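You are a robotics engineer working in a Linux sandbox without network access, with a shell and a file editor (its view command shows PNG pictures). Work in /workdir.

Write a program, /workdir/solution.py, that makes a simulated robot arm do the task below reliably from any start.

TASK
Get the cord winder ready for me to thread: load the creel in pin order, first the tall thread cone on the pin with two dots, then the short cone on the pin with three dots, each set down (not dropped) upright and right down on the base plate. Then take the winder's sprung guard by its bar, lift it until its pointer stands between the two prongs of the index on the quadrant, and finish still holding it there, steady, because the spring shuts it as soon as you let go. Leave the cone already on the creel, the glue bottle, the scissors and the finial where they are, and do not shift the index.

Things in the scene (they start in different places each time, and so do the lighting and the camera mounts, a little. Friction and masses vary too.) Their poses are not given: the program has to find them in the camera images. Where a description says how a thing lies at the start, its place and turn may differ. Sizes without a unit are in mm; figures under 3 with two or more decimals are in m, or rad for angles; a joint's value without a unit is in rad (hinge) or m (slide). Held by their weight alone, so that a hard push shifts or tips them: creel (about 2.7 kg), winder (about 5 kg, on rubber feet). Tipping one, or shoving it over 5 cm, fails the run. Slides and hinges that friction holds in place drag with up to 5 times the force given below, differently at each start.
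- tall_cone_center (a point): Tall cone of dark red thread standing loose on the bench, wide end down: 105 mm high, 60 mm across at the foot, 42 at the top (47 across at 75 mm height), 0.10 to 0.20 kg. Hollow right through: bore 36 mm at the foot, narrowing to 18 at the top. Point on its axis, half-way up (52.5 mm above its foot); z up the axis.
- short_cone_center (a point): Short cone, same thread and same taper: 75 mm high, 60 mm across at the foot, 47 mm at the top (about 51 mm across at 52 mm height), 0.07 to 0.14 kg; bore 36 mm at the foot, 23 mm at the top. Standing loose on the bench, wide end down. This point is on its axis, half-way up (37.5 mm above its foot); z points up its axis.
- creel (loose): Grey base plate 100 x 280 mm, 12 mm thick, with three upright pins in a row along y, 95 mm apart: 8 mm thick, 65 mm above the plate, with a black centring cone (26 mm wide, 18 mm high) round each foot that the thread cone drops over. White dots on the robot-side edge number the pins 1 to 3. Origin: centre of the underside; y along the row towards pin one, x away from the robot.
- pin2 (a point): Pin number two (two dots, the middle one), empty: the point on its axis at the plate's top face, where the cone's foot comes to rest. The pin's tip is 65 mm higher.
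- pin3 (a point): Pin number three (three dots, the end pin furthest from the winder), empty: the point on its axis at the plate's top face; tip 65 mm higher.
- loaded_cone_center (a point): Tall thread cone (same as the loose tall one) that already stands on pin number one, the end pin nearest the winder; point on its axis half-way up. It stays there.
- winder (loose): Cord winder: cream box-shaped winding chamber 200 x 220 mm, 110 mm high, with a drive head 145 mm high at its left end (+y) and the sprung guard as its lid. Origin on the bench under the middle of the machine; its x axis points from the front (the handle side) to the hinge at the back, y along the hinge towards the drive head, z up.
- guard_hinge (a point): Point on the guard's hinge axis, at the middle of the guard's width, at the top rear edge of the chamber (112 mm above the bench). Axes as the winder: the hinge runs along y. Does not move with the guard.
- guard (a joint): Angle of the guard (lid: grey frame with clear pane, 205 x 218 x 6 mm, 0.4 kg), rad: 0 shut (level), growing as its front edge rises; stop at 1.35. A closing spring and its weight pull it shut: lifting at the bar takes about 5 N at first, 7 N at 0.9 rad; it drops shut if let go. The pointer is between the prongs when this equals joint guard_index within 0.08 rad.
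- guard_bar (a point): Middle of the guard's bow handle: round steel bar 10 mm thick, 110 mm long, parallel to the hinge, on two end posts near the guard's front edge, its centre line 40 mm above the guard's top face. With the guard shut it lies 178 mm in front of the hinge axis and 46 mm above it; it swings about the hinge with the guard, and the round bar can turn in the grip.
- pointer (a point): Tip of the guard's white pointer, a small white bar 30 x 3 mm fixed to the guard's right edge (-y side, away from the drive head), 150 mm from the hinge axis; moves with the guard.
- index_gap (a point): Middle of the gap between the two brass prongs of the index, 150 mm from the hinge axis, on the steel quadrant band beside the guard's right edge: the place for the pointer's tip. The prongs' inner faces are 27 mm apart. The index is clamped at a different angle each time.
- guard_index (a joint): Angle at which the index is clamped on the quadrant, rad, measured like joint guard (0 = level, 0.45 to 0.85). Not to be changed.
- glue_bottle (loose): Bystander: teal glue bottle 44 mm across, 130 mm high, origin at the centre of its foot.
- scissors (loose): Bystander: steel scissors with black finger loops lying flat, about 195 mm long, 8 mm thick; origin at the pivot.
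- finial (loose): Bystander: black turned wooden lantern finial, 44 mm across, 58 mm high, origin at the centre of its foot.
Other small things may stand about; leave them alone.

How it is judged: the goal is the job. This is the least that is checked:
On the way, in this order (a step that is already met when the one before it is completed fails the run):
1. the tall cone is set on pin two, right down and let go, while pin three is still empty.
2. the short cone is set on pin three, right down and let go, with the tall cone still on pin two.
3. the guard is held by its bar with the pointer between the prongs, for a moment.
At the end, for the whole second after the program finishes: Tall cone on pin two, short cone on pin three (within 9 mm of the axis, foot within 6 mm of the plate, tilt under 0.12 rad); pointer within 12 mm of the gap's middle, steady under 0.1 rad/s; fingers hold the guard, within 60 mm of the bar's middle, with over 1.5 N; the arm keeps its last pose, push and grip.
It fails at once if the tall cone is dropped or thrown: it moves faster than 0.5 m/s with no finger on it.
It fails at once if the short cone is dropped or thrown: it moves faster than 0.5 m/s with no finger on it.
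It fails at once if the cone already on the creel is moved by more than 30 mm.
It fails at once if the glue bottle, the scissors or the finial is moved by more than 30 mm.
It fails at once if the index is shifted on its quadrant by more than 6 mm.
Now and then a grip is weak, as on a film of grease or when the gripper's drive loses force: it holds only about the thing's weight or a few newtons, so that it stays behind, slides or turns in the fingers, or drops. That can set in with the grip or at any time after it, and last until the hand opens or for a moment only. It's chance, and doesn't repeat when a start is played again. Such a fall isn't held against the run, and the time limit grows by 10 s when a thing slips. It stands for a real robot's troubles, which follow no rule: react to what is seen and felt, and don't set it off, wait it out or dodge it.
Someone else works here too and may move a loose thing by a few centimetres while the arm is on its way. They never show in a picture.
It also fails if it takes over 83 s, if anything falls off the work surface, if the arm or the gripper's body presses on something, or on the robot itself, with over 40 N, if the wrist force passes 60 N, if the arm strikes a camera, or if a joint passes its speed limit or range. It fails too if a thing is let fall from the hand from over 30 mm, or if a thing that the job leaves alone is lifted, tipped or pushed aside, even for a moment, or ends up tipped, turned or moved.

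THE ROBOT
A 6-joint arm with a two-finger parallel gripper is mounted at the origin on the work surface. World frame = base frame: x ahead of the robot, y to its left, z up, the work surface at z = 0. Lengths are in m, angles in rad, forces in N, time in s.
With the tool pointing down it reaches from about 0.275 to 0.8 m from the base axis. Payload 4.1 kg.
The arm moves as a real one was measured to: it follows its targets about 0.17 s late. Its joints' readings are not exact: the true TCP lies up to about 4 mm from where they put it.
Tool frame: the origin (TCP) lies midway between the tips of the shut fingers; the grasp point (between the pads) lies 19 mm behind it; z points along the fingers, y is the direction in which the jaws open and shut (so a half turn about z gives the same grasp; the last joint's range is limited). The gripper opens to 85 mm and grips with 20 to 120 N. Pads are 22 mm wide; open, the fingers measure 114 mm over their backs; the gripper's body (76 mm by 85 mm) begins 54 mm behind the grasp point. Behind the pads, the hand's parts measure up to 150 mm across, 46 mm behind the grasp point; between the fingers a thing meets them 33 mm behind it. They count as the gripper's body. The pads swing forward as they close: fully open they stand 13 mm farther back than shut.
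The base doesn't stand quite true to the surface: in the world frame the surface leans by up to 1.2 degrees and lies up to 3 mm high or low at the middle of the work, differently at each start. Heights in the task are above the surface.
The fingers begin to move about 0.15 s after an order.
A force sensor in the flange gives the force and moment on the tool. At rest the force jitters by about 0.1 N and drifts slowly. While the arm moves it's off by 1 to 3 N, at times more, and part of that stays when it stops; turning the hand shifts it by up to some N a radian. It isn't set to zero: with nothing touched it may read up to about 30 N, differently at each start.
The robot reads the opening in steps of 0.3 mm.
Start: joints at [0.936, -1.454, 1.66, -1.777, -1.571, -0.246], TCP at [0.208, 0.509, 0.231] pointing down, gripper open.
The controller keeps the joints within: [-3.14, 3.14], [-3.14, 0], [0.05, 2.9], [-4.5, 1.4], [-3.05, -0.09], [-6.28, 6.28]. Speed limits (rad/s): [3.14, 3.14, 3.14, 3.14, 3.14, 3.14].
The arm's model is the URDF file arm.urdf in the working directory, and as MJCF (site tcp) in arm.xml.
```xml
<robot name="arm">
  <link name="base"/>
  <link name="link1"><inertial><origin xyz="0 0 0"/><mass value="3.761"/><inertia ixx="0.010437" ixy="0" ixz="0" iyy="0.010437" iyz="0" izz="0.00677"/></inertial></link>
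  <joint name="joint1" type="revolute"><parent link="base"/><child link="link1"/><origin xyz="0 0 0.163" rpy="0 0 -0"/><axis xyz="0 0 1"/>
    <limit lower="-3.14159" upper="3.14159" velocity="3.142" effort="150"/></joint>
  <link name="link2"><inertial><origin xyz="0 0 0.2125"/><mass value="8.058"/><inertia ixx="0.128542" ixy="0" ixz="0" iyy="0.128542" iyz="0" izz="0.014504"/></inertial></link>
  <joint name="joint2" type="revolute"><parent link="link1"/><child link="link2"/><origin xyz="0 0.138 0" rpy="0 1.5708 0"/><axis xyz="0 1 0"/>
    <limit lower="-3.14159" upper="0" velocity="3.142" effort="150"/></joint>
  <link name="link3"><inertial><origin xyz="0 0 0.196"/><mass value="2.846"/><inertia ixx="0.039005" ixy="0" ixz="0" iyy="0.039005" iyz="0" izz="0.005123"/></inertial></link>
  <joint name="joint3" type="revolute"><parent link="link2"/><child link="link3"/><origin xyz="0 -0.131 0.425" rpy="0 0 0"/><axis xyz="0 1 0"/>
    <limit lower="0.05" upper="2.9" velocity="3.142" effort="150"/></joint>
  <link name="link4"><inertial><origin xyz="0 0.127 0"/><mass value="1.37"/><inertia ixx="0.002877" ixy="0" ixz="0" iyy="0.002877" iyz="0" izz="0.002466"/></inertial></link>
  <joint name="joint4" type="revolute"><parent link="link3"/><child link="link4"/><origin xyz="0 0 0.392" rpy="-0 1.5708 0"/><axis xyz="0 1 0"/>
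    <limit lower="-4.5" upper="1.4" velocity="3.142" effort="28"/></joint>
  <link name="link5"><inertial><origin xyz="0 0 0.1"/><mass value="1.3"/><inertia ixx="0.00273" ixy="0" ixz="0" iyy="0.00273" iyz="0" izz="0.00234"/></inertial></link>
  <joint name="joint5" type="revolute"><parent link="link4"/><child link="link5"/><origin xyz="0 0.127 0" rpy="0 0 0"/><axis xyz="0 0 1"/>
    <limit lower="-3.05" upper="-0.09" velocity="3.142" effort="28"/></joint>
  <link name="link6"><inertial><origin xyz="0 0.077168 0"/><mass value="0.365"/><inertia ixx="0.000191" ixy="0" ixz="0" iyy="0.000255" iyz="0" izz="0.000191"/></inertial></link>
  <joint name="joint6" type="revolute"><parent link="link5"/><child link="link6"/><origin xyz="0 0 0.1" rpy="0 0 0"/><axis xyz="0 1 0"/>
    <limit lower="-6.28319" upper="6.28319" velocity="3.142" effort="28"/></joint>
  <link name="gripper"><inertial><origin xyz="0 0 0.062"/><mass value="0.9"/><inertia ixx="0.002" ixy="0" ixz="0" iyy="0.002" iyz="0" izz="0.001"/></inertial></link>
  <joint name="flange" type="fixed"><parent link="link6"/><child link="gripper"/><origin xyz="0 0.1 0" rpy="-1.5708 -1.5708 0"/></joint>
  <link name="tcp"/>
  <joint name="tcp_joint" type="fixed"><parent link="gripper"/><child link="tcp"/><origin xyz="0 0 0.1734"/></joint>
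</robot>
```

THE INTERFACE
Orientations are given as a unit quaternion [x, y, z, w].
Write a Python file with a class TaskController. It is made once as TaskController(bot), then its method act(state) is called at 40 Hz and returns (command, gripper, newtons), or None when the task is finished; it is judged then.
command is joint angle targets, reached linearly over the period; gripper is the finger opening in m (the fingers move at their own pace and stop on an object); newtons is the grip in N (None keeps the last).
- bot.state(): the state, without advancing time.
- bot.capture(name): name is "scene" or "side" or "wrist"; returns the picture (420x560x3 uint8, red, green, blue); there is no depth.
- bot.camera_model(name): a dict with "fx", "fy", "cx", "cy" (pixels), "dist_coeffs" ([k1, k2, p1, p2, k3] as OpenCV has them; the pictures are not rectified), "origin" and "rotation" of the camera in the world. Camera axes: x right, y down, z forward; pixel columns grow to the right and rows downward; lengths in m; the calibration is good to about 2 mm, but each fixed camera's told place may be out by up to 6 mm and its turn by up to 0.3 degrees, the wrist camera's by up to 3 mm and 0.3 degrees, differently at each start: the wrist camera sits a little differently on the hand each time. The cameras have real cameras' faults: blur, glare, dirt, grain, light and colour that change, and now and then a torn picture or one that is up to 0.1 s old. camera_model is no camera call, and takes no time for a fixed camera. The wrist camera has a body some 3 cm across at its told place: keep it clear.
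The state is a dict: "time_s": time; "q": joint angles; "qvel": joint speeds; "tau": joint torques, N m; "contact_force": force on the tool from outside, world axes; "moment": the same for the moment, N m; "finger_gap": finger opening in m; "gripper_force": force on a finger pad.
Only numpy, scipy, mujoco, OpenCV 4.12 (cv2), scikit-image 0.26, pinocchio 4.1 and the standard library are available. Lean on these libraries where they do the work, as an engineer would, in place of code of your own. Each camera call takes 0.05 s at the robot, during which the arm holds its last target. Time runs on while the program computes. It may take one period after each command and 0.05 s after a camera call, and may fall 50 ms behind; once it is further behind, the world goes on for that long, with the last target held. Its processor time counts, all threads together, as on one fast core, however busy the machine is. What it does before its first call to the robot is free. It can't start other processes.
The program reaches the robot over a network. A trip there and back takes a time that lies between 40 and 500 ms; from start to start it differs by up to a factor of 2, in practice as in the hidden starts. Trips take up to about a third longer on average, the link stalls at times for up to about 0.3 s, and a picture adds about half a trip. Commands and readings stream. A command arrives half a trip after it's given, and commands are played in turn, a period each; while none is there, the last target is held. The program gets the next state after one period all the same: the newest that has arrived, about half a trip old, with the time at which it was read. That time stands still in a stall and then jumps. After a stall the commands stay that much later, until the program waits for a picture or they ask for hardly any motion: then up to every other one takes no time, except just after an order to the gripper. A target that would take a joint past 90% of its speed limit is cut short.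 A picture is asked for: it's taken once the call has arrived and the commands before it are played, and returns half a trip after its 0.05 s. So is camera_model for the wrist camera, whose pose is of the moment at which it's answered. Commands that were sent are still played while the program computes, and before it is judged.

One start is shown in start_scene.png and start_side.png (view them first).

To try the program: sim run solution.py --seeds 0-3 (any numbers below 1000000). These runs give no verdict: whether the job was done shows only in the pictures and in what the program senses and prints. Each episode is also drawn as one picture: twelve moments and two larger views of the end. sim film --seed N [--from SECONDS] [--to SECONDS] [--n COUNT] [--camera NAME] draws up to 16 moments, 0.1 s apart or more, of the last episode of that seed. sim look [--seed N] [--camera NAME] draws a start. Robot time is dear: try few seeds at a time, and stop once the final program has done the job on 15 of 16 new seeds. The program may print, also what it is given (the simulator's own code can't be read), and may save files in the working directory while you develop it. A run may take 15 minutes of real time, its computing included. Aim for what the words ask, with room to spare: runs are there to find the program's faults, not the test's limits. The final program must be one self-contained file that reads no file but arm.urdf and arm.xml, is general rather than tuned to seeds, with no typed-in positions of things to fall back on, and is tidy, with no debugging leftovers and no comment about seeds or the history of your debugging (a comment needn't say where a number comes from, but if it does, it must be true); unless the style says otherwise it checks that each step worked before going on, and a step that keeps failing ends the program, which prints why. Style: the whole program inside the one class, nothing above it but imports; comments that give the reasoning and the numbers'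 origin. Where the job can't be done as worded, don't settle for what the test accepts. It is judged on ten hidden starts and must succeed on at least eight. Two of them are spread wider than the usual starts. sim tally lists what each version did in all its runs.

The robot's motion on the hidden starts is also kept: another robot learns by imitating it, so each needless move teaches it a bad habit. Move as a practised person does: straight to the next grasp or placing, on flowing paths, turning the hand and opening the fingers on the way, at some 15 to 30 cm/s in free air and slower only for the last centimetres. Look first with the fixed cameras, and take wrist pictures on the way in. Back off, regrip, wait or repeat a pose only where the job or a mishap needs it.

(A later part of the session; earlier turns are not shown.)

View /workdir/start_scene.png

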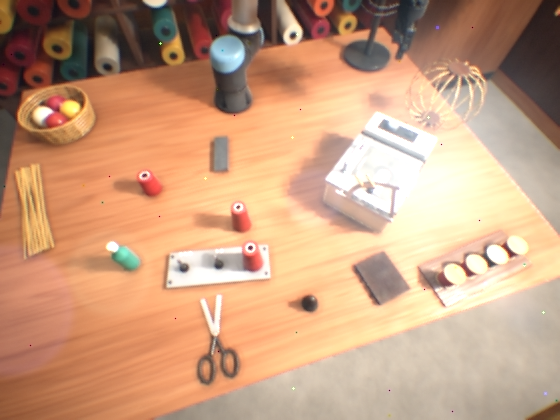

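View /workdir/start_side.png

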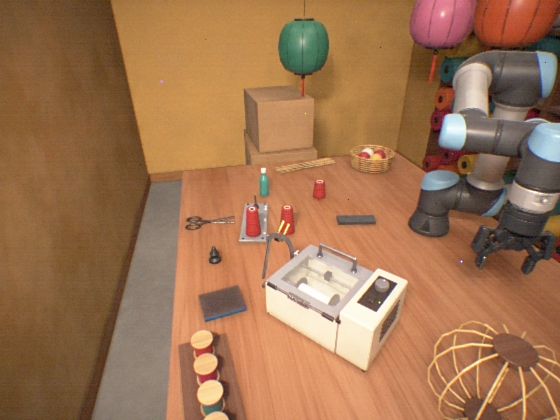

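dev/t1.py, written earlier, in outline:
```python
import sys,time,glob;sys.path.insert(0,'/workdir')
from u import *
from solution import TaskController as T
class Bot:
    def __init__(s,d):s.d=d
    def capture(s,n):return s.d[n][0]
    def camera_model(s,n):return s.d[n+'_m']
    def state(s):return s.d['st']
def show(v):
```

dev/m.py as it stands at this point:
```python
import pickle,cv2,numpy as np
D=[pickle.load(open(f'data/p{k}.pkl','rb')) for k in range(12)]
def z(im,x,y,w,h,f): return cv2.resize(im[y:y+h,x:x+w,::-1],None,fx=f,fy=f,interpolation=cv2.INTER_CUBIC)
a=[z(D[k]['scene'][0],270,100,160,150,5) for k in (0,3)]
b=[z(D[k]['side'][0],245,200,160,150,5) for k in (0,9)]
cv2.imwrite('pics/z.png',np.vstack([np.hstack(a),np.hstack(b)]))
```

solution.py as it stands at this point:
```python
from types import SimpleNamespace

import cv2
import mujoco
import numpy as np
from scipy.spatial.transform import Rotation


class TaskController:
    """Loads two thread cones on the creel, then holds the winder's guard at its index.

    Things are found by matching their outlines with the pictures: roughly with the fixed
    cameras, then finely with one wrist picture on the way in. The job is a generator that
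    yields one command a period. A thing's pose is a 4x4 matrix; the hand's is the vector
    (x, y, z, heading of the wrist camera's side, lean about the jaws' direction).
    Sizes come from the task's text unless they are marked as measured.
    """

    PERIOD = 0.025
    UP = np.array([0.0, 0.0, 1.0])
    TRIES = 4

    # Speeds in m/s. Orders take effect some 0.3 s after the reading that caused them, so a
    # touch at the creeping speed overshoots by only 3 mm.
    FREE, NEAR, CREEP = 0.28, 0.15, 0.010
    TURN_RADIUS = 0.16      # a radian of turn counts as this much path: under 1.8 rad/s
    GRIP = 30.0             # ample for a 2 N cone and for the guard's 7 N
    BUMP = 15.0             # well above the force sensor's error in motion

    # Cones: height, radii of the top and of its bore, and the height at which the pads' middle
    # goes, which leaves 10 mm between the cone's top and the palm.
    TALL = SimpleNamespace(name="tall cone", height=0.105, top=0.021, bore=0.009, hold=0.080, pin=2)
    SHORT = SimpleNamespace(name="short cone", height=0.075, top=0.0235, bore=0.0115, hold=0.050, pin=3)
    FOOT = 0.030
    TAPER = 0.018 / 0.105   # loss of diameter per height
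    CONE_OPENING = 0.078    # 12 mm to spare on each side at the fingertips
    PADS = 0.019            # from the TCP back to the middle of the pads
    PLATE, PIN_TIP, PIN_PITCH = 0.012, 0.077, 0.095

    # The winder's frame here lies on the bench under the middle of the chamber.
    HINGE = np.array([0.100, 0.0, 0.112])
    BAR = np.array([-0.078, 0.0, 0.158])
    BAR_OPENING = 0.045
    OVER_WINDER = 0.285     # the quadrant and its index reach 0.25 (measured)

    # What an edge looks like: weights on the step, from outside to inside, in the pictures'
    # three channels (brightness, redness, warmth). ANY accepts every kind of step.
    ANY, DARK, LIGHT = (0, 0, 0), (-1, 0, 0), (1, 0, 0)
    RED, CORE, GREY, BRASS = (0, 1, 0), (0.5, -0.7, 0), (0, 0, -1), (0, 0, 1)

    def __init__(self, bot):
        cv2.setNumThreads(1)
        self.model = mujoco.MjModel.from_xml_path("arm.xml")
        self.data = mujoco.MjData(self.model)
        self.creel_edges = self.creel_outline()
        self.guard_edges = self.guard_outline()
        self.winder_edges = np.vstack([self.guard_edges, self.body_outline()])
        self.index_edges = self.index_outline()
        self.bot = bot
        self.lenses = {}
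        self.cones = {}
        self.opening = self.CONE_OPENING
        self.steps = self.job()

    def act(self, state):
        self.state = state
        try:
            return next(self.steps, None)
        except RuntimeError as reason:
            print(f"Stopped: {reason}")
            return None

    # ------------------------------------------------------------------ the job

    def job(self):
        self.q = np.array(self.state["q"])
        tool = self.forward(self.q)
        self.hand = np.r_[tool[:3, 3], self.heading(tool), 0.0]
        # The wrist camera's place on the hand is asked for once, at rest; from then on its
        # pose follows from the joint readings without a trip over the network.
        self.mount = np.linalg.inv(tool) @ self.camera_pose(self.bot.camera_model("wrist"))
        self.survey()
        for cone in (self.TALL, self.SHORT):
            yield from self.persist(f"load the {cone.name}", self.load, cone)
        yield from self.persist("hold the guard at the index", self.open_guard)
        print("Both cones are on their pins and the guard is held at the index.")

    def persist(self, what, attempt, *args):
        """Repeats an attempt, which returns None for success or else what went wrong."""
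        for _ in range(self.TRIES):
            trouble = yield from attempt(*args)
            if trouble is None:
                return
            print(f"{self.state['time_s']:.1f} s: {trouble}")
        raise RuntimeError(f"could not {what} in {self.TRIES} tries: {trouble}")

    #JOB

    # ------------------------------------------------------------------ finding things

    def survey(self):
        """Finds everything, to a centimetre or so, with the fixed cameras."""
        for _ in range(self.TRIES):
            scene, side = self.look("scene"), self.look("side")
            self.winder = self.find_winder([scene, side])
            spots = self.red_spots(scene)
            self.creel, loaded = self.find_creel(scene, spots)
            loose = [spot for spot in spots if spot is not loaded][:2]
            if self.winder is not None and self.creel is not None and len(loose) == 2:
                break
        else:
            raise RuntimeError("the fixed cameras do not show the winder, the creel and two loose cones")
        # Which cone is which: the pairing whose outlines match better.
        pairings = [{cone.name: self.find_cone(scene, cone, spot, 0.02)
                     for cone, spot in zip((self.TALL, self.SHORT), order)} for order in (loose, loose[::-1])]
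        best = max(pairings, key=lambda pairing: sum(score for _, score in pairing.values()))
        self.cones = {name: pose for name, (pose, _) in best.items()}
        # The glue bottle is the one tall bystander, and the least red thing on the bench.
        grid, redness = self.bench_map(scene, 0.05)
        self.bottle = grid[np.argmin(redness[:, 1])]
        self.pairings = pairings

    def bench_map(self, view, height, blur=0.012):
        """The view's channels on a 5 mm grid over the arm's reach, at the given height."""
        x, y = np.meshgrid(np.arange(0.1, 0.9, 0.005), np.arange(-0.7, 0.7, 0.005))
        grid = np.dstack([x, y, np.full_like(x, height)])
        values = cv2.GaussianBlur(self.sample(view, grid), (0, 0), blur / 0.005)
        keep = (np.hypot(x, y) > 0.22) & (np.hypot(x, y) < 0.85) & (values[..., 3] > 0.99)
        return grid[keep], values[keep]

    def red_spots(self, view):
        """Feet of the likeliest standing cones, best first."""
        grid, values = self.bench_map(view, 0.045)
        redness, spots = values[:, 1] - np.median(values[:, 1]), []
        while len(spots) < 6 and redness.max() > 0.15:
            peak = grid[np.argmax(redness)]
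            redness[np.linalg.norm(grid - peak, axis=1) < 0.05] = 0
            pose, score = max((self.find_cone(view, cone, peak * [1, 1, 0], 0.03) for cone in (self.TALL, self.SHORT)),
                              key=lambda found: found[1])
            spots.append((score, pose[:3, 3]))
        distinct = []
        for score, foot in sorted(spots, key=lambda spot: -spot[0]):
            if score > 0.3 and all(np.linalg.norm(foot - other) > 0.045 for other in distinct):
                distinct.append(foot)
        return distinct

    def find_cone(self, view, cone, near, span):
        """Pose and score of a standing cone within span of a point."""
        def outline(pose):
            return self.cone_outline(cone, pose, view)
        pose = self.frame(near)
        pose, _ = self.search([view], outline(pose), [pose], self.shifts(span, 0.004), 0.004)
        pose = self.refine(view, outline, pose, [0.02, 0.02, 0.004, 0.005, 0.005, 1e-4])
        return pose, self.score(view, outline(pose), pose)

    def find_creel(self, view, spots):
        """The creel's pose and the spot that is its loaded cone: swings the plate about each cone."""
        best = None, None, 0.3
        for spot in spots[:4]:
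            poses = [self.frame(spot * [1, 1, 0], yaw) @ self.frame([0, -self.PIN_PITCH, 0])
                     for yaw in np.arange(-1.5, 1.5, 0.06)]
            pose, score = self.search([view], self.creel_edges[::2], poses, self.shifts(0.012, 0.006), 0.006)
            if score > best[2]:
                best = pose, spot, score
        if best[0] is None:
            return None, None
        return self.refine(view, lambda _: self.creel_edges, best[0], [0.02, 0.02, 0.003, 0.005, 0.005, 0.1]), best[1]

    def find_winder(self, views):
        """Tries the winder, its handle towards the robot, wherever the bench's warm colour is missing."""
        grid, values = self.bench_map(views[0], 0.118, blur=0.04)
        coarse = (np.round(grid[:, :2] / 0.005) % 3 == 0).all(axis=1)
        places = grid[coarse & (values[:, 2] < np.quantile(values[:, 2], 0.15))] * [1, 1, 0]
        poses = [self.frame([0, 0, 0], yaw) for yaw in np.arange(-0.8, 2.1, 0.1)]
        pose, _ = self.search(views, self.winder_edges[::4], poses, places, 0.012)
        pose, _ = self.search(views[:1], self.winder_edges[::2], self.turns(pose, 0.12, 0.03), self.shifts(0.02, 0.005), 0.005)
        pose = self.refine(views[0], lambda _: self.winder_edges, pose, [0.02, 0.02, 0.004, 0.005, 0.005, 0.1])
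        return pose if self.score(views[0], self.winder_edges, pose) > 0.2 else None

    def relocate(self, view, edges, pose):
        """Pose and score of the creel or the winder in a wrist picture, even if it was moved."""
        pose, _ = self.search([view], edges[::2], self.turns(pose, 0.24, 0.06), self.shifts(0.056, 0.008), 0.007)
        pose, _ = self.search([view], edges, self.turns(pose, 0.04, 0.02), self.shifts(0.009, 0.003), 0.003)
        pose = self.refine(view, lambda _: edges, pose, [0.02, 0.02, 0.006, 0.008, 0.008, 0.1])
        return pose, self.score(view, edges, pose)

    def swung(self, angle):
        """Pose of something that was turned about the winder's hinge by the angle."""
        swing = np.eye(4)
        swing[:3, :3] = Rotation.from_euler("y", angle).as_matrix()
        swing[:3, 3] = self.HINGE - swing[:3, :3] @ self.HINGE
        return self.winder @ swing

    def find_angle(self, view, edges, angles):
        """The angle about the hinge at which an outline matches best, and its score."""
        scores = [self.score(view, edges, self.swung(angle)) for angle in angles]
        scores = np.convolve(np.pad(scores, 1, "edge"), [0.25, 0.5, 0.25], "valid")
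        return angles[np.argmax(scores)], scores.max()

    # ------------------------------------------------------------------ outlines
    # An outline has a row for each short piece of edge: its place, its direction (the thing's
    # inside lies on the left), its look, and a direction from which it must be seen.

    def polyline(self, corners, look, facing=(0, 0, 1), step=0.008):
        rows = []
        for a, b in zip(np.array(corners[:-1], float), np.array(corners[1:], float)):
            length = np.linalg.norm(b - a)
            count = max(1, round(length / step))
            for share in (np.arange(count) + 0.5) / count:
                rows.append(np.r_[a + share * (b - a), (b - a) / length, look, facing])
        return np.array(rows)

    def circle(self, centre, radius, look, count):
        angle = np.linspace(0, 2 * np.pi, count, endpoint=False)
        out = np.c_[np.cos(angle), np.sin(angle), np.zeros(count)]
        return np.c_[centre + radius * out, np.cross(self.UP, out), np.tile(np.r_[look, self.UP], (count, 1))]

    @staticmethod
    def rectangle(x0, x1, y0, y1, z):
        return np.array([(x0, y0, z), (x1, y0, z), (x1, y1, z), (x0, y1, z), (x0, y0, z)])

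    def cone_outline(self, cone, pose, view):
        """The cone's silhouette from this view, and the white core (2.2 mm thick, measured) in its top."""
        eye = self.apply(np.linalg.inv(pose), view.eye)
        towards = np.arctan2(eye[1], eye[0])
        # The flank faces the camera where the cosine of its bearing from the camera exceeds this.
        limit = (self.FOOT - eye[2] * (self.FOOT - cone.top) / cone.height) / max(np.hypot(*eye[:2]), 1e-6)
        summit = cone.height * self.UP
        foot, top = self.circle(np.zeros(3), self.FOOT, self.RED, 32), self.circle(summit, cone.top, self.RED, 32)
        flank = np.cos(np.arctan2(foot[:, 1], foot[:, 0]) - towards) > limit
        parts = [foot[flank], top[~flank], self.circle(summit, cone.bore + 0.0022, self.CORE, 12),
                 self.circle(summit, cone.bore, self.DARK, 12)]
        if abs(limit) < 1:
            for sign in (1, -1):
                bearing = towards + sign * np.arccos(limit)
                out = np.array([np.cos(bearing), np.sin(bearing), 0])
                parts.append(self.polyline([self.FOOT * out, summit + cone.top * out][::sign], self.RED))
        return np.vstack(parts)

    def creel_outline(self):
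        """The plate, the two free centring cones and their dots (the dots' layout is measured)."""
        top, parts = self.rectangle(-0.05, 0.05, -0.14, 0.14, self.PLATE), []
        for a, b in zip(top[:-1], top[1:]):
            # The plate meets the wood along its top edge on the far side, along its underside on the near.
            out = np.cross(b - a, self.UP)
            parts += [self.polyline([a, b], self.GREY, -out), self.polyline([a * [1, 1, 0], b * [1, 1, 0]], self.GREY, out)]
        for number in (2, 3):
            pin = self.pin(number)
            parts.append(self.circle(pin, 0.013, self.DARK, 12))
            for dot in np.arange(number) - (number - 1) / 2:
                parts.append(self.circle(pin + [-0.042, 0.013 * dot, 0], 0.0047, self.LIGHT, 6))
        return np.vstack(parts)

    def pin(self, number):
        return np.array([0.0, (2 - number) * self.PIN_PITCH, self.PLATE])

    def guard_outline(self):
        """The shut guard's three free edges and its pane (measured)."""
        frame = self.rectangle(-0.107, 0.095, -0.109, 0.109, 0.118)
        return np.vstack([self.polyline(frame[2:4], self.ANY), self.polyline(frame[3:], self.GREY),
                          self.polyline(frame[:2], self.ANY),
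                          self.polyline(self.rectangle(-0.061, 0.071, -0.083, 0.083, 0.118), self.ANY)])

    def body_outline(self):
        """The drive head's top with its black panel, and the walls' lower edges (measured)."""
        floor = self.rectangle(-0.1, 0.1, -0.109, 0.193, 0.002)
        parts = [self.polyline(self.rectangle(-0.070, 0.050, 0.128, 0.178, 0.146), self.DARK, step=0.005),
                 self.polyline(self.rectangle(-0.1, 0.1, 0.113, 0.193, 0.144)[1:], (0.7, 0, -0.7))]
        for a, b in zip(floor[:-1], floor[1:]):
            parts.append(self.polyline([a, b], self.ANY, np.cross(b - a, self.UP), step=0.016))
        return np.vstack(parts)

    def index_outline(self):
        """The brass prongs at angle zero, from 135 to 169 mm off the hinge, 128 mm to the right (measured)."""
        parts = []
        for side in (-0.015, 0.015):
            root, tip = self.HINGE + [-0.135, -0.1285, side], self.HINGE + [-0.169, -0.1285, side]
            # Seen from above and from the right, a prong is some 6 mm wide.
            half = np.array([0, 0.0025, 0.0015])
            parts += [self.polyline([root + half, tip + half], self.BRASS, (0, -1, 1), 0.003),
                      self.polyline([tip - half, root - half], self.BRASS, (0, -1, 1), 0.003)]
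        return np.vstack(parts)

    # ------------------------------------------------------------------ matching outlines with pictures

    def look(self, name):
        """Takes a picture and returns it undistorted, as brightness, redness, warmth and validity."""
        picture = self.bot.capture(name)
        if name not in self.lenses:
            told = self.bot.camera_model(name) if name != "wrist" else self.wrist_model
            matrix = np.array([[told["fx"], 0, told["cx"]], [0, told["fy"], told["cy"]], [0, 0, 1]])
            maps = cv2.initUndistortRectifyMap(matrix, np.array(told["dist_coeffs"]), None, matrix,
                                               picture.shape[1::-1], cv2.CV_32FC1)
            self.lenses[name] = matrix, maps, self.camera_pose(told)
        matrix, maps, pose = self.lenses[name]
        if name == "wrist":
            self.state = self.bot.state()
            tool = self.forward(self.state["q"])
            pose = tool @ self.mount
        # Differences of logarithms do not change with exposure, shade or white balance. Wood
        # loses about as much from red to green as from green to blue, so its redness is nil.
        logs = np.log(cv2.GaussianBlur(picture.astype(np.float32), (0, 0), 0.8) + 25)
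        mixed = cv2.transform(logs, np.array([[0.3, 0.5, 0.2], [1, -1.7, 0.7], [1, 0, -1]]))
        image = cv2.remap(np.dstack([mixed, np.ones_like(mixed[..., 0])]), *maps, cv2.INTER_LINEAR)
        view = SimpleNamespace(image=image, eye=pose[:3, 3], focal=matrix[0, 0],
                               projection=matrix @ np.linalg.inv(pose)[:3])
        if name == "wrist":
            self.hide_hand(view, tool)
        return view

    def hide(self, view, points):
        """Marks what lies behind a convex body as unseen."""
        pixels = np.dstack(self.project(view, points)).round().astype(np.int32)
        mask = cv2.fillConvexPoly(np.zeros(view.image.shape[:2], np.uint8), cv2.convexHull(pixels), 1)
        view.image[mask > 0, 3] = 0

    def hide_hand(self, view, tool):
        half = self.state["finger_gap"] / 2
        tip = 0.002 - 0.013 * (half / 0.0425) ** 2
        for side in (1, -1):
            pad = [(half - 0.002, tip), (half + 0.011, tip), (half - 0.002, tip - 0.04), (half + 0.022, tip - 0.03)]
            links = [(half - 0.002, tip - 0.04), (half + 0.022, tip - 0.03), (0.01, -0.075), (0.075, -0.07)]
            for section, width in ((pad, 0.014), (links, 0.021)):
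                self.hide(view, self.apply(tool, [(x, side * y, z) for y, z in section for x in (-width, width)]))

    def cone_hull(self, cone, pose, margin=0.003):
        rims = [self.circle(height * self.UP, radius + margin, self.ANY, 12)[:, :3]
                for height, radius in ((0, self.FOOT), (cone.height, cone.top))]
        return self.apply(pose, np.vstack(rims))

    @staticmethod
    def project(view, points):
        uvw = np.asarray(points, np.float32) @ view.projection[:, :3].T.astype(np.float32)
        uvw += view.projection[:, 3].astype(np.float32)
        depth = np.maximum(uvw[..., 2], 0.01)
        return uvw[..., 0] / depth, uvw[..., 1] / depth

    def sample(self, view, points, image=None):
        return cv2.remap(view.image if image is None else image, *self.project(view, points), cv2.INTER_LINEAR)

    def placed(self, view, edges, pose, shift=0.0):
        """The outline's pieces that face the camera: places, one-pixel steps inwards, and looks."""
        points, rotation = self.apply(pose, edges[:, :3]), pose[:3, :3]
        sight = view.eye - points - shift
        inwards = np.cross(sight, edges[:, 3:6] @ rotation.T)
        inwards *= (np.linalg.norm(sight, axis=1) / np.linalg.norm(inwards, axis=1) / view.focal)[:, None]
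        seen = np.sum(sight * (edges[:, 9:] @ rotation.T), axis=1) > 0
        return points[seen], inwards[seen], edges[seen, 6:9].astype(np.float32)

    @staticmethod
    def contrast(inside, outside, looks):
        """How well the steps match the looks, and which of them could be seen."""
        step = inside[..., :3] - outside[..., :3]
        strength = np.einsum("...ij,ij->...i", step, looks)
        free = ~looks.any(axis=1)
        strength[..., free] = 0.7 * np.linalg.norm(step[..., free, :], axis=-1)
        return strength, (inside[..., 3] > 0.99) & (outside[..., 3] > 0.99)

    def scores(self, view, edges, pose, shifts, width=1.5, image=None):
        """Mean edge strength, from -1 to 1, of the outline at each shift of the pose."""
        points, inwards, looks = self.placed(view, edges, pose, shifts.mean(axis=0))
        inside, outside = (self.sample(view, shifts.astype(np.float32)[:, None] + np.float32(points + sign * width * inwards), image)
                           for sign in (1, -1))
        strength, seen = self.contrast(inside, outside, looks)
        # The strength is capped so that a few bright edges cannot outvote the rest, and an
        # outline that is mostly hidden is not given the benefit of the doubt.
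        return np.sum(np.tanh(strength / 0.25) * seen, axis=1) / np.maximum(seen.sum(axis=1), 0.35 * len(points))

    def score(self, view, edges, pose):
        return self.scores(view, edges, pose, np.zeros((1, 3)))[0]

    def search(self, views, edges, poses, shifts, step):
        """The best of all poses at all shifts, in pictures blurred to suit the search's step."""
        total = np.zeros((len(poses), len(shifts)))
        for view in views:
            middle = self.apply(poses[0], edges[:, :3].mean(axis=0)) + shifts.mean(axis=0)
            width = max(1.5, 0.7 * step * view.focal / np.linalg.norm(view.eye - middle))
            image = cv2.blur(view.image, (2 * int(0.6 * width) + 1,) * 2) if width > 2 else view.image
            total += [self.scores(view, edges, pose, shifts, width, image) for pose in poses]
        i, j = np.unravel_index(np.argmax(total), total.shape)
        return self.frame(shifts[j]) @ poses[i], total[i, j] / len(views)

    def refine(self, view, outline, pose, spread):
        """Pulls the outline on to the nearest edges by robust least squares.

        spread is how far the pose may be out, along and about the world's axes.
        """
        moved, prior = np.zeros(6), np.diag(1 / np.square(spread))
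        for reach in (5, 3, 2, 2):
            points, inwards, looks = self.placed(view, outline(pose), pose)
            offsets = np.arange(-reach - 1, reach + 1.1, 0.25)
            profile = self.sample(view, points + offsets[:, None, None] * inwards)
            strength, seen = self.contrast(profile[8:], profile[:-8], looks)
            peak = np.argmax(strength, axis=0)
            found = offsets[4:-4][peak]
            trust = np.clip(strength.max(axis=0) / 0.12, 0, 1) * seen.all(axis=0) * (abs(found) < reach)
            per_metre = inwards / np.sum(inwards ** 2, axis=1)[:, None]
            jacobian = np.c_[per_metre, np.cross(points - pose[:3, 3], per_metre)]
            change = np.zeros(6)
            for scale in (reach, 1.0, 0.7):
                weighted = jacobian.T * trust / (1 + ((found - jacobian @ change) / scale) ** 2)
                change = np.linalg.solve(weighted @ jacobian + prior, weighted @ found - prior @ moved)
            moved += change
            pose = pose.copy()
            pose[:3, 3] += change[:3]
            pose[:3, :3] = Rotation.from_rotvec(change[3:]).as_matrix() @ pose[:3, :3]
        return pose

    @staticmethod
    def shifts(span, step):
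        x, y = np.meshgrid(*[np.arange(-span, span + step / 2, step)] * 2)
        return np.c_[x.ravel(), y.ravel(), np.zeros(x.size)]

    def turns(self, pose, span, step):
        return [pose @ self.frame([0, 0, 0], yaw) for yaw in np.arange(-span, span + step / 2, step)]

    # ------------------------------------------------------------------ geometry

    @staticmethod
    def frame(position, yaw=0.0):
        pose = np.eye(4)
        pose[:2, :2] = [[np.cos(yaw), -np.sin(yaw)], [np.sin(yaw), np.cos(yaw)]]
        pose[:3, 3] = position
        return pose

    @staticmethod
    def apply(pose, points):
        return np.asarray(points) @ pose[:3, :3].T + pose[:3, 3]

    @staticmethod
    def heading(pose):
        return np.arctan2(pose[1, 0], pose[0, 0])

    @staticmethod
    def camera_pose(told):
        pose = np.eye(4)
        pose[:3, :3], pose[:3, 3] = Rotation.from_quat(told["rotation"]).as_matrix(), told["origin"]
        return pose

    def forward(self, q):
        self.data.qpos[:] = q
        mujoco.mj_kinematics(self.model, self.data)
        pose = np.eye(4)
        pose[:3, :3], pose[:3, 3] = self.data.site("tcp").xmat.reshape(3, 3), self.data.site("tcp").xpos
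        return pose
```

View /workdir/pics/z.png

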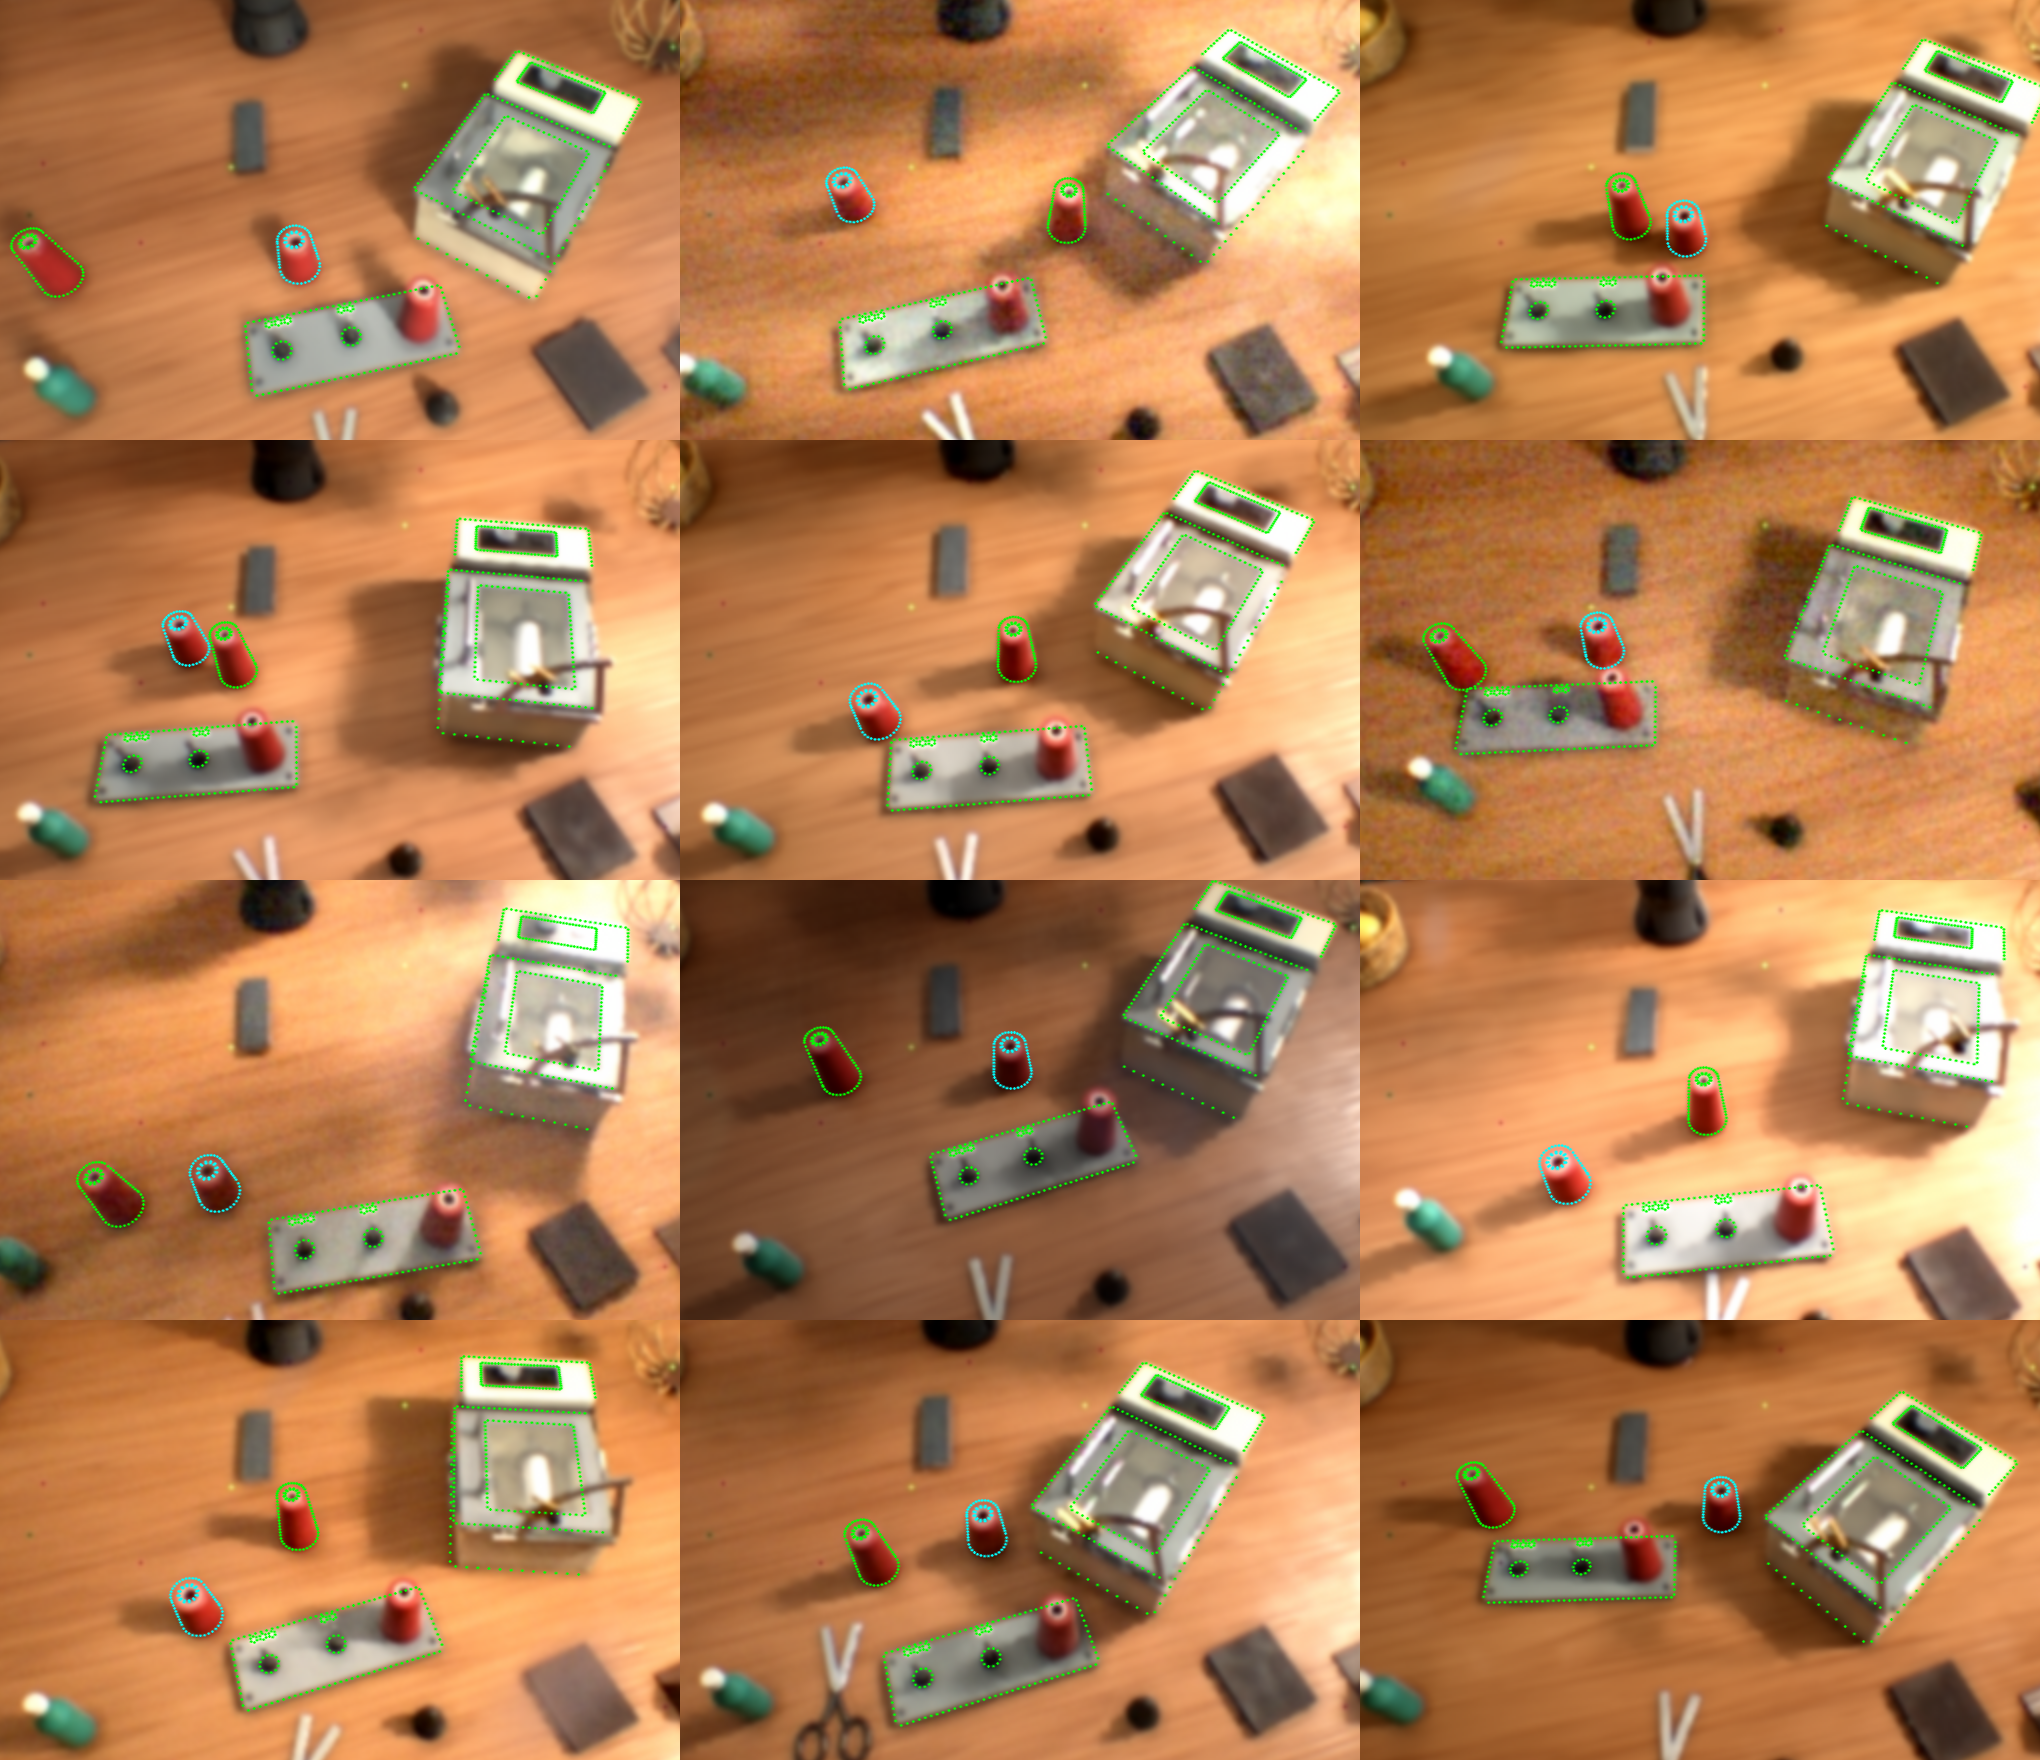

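```bash
cd /workdir; cat > dev/job.txt <<'E'
    def load(self, cone):
        """One try at taking a cone from the bench to its pin."""
        trouble = yield from self.pick(cone)
        if trouble is None:
            trouble = yield from self.place(cone)
        return trouble

    def pick(self, cone):
        # The picture is taken as late as is safe, with the fingertips 5 cm over the cone.
        foot = self.cones[cone.name][:3, 3]
        self.opening = self.CONE_OPENING
        heading = self.free_heading(cone, foot, self.heading(self.creel) - np.pi / 2)
        trouble = yield from self.travel(np.r_[foot + (cone.height + 0.045) * self.UP, heading, 0], cone)
        if trouble:
            return trouble
        view = yield from self.glance()
        pose, score = self.find_cone(view, cone, foot, 0.06)
        self.note('cone', view=view, pose=pose, score=score, moved=pose[:3, 3] - foot, cone=cone)
        if score < 0.5:
            return f"the {cone.name} is not where it was"
        self.cones[cone.name], foot = pose, pose[:3, 3]
        heading = self.free_heading(cone, foot, heading)
        over = np.r_[foot + (cone.height + 0.025) * self.UP, heading, 0]
        grasp = np.r_[foot + (cone.hold - self.PADS + 0.004) * self.UP, heading, 0]
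        trouble = yield from self.move([(over, self.NEAR), (grasp, self.NEAR)], self.bump_watch())
        if trouble:
            yield from self.move([(over, self.NEAR)])
            return trouble
        yield from self.close()
        gap = self.state["finger_gap"]
        self.note('grip', gap=gap)
        if not 2 * cone.top < gap < 2 * self.FOOT:
            yield from self.let_go(self.CONE_OPENING, over)
            return f"the fingers missed the {cone.name}"
        self.held = SimpleNamespace(gap=gap, hang=grasp[2] - foot[2])
        return None

    def place(self, cone):
        held = self.held
        pin = self.apply(self.creel, self.pin(cone.pin))
        heading = self.free_heading(cone, pin, self.heading(self.creel) - np.pi / 2)
        hover = np.r_[pin + (self.PIN_TIP - self.PLATE + 0.022 + held.hang) * self.UP, heading, 0]
        trouble = yield from self.travel(hover, cone, held.hang, self.grip_watch(cone))
        if trouble:
            raise RuntimeError(trouble)
        view = yield from self.glance()
        tool = self.forward(self.state["q"])
        pose, score = self.find_held(view, cone, tool)
        local = np.linalg.inv(tool) @ pose
        self.note('held', view=view, pose=pose, score=score, cone=cone, local=local[:3, 3], axis=local[:3, 2], hang=held.hang)
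        self.hide(view, self.cone_hull(cone, pose))
        old = self.creel
        self.creel, score = self.relocate(view, self.creel_edges, self.creel)
        self.note('creel', view=view, pose=self.creel, score=score, moved=self.creel[:3, 3] - old[:3, 3])
        if score < 0.4:
            raise RuntimeError("the creel is not to be seen")
        pin = self.apply(self.creel, self.pin(cone.pin))
        seat = np.r_[tool[:3, 3] + pin - pose[:3, 3], heading, 0]
        rise = np.r_[self.UP, 0, 0]
        zero = self.force()

        def feel():
            push = self.force() - zero
            self.give(push * [1, 1, 0], 3.0)
            return "touch" if push[2] > 5 else None

        yield from self.move([(seat + 0.078 * rise, self.NEAR), (seat + 0.02 * rise, self.NEAR), (seat + 0.004 * rise, 0.05),
                              (seat - 0.012 * rise, self.CREEP)], feel)
        touch = self.forward(self.state["q"])[:3, 3]
        self.note('touch', off=touch - seat[:3])
        self.hand[2] = touch[2]
        yield from self.wait(0.15)
        self.opening = self.CONE_OPENING
        yield from self.wait(0.3)
        view = self.look("wrist")
        pose, score = self.find_cone(view, cone, pin, 0.012)
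        self.note('seated', view=view, pose=pose, score=score, cone=cone, off=pose[:3, 3] - pin)
        self.cones[cone.name] = pose
        return None

    def open_guard(self):
        self.opening = self.CONE_OPENING
        heading = self.heading(self.winder) - np.pi / 2
        trouble = yield from self.travel(np.r_[self.apply(self.winder, [-0.085, -0.125, self.OVER_WINDER]), heading, 0])
        if trouble:
            return trouble
        view = yield from self.glance()
        old = self.winder
        self.winder, score = self.relocate(view, self.winder_edges, self.winder)
        index, clarity = self.find_angle(view, self.index_edges, np.arange(0.35, 0.95, 0.005))
        self.note('winder', view=view, pose=self.winder, score=score, moved=self.winder[:3, 3] - old[:3, 3], index=index, clarity=clarity, ipose=self.swung(index))
        heading = self.heading(self.winder) - np.pi / 2

        def at_bar(angle, above=0.0):
            return np.r_[self.apply(self.swung(angle), self.BAR) + (above - self.PADS + 0.002) * self.UP, heading, 0]

        self.opening = self.BAR_OPENING
        trouble = yield from self.move([(at_bar(0, 0.07), self.FREE), (at_bar(0), self.NEAR)], self.bump_watch())
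        zero = self.force()
        yield from self.close()
        self.note('bar', gap=self.state["finger_gap"], push=self.force() - zero)
        hinge, along = self.apply(self.winder, self.HINGE), self.winder[:3, 1]

        def feel():
            radial = self.forward(self.state["q"])[:3, 3] + self.PADS * self.UP - hinge
            radial /= np.linalg.norm(radial)
            push = self.force() - zero
            self.give(radial * (push @ radial) + along * (push @ along), 4.0)
            return "the bar slipped out of the fingers" if self.state["finger_gap"] < 0.006 else None

        trouble = yield from self.move([(at_bar(angle), 0.12) for angle in np.linspace(0, index, 12)[1:]], feel)
        view = yield from self.glance()
        angle, score = self.find_angle(view, self.guard_edges, np.arange(index - 0.25, index + 0.15, 0.005))
        self.note('guard', view=view, angle=angle, score=score, index=index, pose=self.swung(angle), push=self.force() - zero, trim=self.hand - at_bar(index))
        return trouble

    def note(self, *a, **k):
        pass

    def find_held(self, view, cone, tool):
        """Pose and score of the cone in the fingers."""
        def outline(pose):
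            return self.cone_outline(cone, pose, view)
        pose = self.frame(tool[:3, 3] - self.held.hang * self.UP)
        pose, _ = self.search([view], outline(pose), [pose], self.shifts(0.008, 0.002), 0.002)
        pose = self.refine(view, outline, pose, [0.01, 0.01, 0.005, 0.03, 0.03, 1e-4])
        return pose, self.score(view, outline(pose), pose)

    # ------------------------------------------------------------------ keeping clear

    def obstacles(self, skip):
        """Everything tall as upright posts (x, y, top, radius), less the cone being handled."""
        posts = [(*self.bottle[:2], 0.13, 0.03),
                 (*self.apply(self.creel, self.pin(1))[:2], self.PLATE + self.TALL.height, 0.027)]
        posts += [(*self.apply(self.creel, self.pin(number))[:2], self.PIN_TIP, 0.005) for number in (2, 3)]
        for cone in (self.TALL, self.SHORT):
            if cone is not skip:
                foot = self.cones[cone.name][:3, 3]
                posts.append((*foot[:2], foot[2] + cone.height, 0.027))
        # The winder: guard, drive head with its knob, bar, and the arc of the quadrant and index.
        tops = [(x, y, 0.12 if y < 0.11 else 0.165) for x in np.linspace(-0.1, 0.095, 9) for y in np.linspace(-0.105, 0.185, 12)]
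        tops += [self.BAR + [0, y, 0.005] for y in np.linspace(-0.05, 0.05, 5)]
        tops += [self.HINGE + [-0.16 * np.cos(angle), -0.125, min(0.17 * np.sin(angle), 0.14)] for angle in np.linspace(0, 1.5, 12)]
        return np.vstack([posts, np.c_[self.apply(self.winder, tops), np.full(len(tops), 0.01)]])

    def free_heading(self, cone, foot, wish):
        """The heading nearest the wish at which the open hand has 2 cm of room round a cone standing at foot."""
        posts = self.obstacles(cone)
        posts = posts[np.linalg.norm(posts[:, :2] - foot[:2], axis=1) > 0.02]
        tcp = foot[2] + cone.hold - self.PADS
        # Fingers, knuckles, body and camera as boxes: middle along x, half sizes, underside above the TCP.
        boxes = [(0, 0.014, 0.054, 0.0), (0, 0.02, 0.075, 0.045), (0, 0.038, 0.043, 0.07), (0.065, 0.035, 0.03, 0.12)]

        def merit(heading):
            local = (posts[:, :2] - foot[:2]) @ self.frame([0, 0, 0], heading)[:2, :2]
            room = 0.02
            for middle, half_x, half_y, underside in boxes:
                beside = np.linalg.norm(np.maximum(abs(local - [middle, 0]) - [half_x, half_y], 0), axis=1) - posts[:, 3]
                room = min(room, np.maximum(beside, tcp + underside - posts[:, 2]).min())
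            return room - 0.003 * abs(heading - wish)
        return max(wish + np.linspace(-1.6, 1.6, 33), key=merit)

    def travel(self, goal, cone=None, hang=0.0, watch=None):
        """Moves to the goal by the lowest arch that clears everything; hang is a load's reach below the TCP."""
        path = np.linspace(self.hand, goal, 25)
        # The path bends round the base rather than cut inside the arm's reach.
        radius = np.hypot(path[:, 0], path[:, 1])
        path[:, :2] *= np.maximum(1, min(0.34, radius[0], radius[-1]) / radius)[:, None]
        posts = self.obstacles(cone if hang else None)
        away = np.linalg.norm(path[:, None, :2] - posts[:, :2], axis=2) - posts[:, 3]
        floor = np.where(away < 0.055, posts[:, 2] + hang + 0.022, np.where(away < 0.075, posts[:, 2] + 0.022, 0)).max(axis=1)
        floor = np.maximum(floor, path[:, 2])
        floor[0] = max(floor[0], self.hand[2] + (0.03 if hang else 0))
        # The arch is a string drawn taut over these least heights.
        for i in range(len(path)):
            for j in range(i + 2, len(path)):
                floor[i:j + 1] = np.maximum(floor[i:j + 1], np.linspace(floor[i], floor[j], j - i + 1))
        path[:, 2] = floor
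        path = np.vstack([np.r_[path[0, :2], floor[0] + (0.015 if floor[0] > self.hand[2] else 0), path[0, 3:]], path[2:], goal])
        return (yield from self.move([(pose, self.FREE) for pose in path], watch or self.bump_watch()))

    # ------------------------------------------------------------------ moving and feeling

    def command(self):
        """The order that takes the arm to self.hand, by Newton steps from the last order."""
        turn = Rotation.from_euler("ZXY", [self.hand[3], np.pi, self.hand[4]]).as_matrix()
        jacobian = np.zeros((6, 6))
        for _ in range(2):
            tool = self.forward(self.q)
            mujoco.mj_comPos(self.model, self.data)
            mujoco.mj_jacSite(self.model, self.data, jacobian[:3], jacobian[3:], self.model.site("tcp").id)
            error = np.r_[self.hand[:3] - tool[:3, 3], Rotation.from_matrix(turn @ tool[:3, :3].T).as_rotvec()]
            self.q = self.q + jacobian.T @ np.linalg.solve(jacobian @ jacobian.T + 1e-4 * np.eye(6), error)
        return self.q, self.opening, self.GRIP

    def move(self, legs, watch=None):
        """Flows through (pose, speed) legs; stops early, and returns why, if watch reports something.

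        The legs are run at even speed and then averaged over 0.4 s, which rounds the corners
        and eases the start and the stop. The path is applied in increments, so that whatever
        watch adds to self.hand on the way is kept.
        """
        poses = np.array([self.hand] + [pose for pose, _ in legs])
        change = np.diff(poses, axis=0)
        lengths = np.maximum(np.linalg.norm(change[:, :3], axis=1), self.TURN_RADIUS * abs(change[:, 3:]).max(axis=1))
        times = np.r_[0, np.cumsum(lengths / [speed for _, speed in legs] + 1e-6)]
        ticks = np.arange(0, times[-1] + self.PERIOD, self.PERIOD)
        window = np.hanning(18)[1:-1]
        steps = [np.convolve(np.diff(np.interp(ticks, times, column)), window / window.sum()) for column in poses.T]
        for step in np.transpose(steps):
            self.hand = self.hand + step
            yield self.command()
            report = watch() if watch else None
            if report:
                return report
        return None

    def wait(self, seconds):
        for _ in range(round(seconds / self.PERIOD)):
            yield self.command()

    def glance(self):
        """A wrist picture as soon as the arm has all but caught up: a picture may be 0.1 s old."""
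        for _ in range(40):
            if np.linalg.norm(self.forward(self.state["q"])[:3, 3] - self.hand[:3]) < 0.0015:
                break
            yield self.command()
        return self.look("wrist")

    def close(self):
        """Shuts the fingers and waits until they have stopped."""
        start, self.opening = self.state["finger_gap"], 0.0
        for _ in range(60):
            yield self.command()
            if self.state["gripper_force"] > 0.6 * self.GRIP or self.state["finger_gap"] < 0.002:
                break

    def let_go(self, opening, retreat):
        self.opening = opening
        yield from self.wait(0.3)
        yield from self.move([(retreat, self.NEAR)])

    def force(self):
        return np.array(self.state["contact_force"])

    def give(self, push, slack):
        """Yields to the part of a push that exceeds the slack."""
        size = np.linalg.norm(push)
        if size > slack:
            self.hand[:3] += push / size * min((size - slack) * 0.0004, 0.01) * self.PERIOD

    def bump_watch(self):
        zero = self.force()

        def watch():
            if np.linalg.norm(self.force() - zero) > self.BUMP:
                self.hand[:3] = self.forward(self.state["q"])[:3, 3]
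                return "the hand bumped into something"
            return None
        return watch

    def grip_watch(self, cone):
        def watch():
            return "lost" if self.state["finger_gap"] < 2 * cone.top - 0.003 else None
        return watch
E
python - <<'E'
s=open('solution.py').read()
s=s.replace("    #JOB\n",open('dev/job.txt').read())
s=s.replace('''        self.mount = np.linalg.inv(tool) @ self.camera_pose(self.bot.camera_model("wrist"))''','''        self.wrist_model = self.bot.camera_model("wrist")
        self.mount = np.linalg.inv(tool) @ self.camera_pose(self.wrist_model)''')
s=s.replace("[0.02, 0.02, 0.004, 0.005, 0.005, 0.1])","[0.02, 0.02, 0.001, 0.002, 0.002, 0.1])").replace("[0.02, 0.02, 0.003, 0.005, 0.005, 0.1]","[0.02, 0.02, 0.001, 0.002, 0.002, 0.1]")
open('solution.py','w').write(s)
E
cat > dev/run.py <<'E'
import sys,pickle,copy,time,numpy as np
sys.path.insert(0,'/workdir')
import solution
np.set_printoptions(precision=4,suppress=True,linewidth=200)
class Spy:
    def __init__(s,b):s.b=b;s.pics=[]
    def capture(s,n):
        im=s.b.capture(n);s.pics.append((n,im,s.b.state()));return im
    def camera_model(s,n):return s.b.camera_model(n)
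    def state(s):return s.b.state()
class TaskController(solution.TaskController):
    def __init__(s,bot):
        super().__init__(Spy(bot));s.log=[];s.notes=[]
    def note(s,name,**k):
        print(f"{s.state['time_s']:.2f}",name,{a:(np.round(b,4).tolist() if not a in('moved','off','local','trim') else np.round(np.array(b)*1000,1).tolist()) for a,b in k.items() if a not in('view','pose','cone','ipose')})
        s.notes.append((name,s.state['time_s'],k))
    def act(s,st):
        try:r=super().act(st)
        except Exception:
            import traceback;traceback.print_exc(file=sys.stdout);r=None
        if r is not None:s.log.append((st,s.hand.copy(),s.opening))
        else:
            for c in('scene','side'):s.bot.capture(c)
            ms={c:s.bot.camera_model(c) for c in('scene','side')};ms['wrist']=s.wrist_model
            tag='%05d'%(int(abs(ms['scene']['origin'][0])*1e7)%100000);print('tag',tag)
            for n in s.notes:
                if 'view' in n[2]: n[2]['view'].image=n[2]['view'].image.astype(np.float16)
            pickle.dump(dict(log=s.log,notes=s.notes,pics=s.bot.pics,ms=ms,mount=s.mount),open(f'/workdir/data/r{tag}.pkl','wb'))
        return r
E
cat > dev/v.py <<'E'
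import sys;from t1 import *
t=T(None);rows=[]
def tiles(tag):
    d=pickle.load(open(f'data/r{tag}.pkl','rb'));out=[]
    for n,tm,k in d['notes']:
        if 'view' not in k:continue
        v=k['view'];v.image=v.image.astype(np.float32);im=show(v)
        if 'pose' in k and k['pose'] is not None:
            e=t.cone_outline(k['cone'],k['pose'],v) if 'cone' in k else {'creel':t.creel_edges,'winder':t.winder_edges,'guard':t.guard_edges}[n]
            draw(t,im,v,e,k['pose'])
        if 'ipose' in k:draw(t,im,v,t.index_edges,k['ipose'],col=(255,0,255))
        cv2.putText(im,f'{tag} {n} {tm:.1f}',(5,15),0,.5,(255,255,255));out.append((n,im))
    return out+[('end',p[1][:,:,::-1]) for p in d['pics'][-2:]]
if __name__=='__main__':
    only=sys.argv[1].split(',');out=[im for tag in sys.argv[2:] for n,im in tiles(tag) if only==['all'] or n in only]
    while len(out)%4:out.append(out[0]*0)
    cv2.imwrite('pics/z.png',np.vstack([np.hstack(out[i:i+4]) for i in range(0,len(out),4)]))
E
sim run dev/run.py --seeds 1
```

```text
seed 1: ran (26.02 s, 0.55 s of it while the program computed)
  peaks (forces smoothed over 0.04 s; joint_speed as a share of its limit): {'wrist_N': 25.68, 'joint_speed': 0.27}
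  printed:
    5.11 cone {'score': 0.6504, 'moved': [5.4, 13.7, -0.9]}
    6.57 grip {'gap': 0.0477}
    9.07 held {'score': 0.707, 'local': [-0.4, -0.1, 64.9], 'axis': [-0.0063, -0.0146, -0.9999], 'hang': 0.065}
    9.07 creel {'score': 0.8533, 'moved': [-2.2, 7.1, -5.6]}
    10.94 touch {'off': [-0.0, 0.0, -2.3]}
    11.55 seated {'score': 0.4962, 'off': [0.3, -1.3, 0.5]}
    13.19 cone {'score': 0.7034, 'moved': [3.5, 9.5, -2.7]}
    14.58 grip {'gap': 0.0515}
    16.18 held {'score': 0.7495, 'local': [0.9, -0.7, 30.6], 'axis': [0.0062, -0.014, -0.9999], 'hang': 0.035}
    16.18 creel {'score': 0.8278, 'moved': [-0.3, 2.0, -1.8]}
    17.51 touch {'off': [0.0, -0.0, 3.9]}
    18.11 seated {'score': 0.5837, 'off': [2.3, 1.4, 0.8]}
    20.32 winder {'score': 0.4923, 'moved': [-8.9, 2.8, -2.2], 'index': 0.795, 'clarity': 0.5313}
    22.28 bar {'gap': 0.0087, 'push': [-1.6575, 2.094, 2.5495]}
    24.33 guard {'angle': 0.72, 'score': 0.5344, 'index': 0.795, 'push': [-3.9061, -6.7331, -3.4528], 'trim': [-0.6, -0.4, 1.1, -0.0, 0.0]}
    Both cones are on their pins and the guard is held at the index.
    tag 49097
seed 1 drawn, picture: /workdir/pics/film_14_1.png
1 run
```

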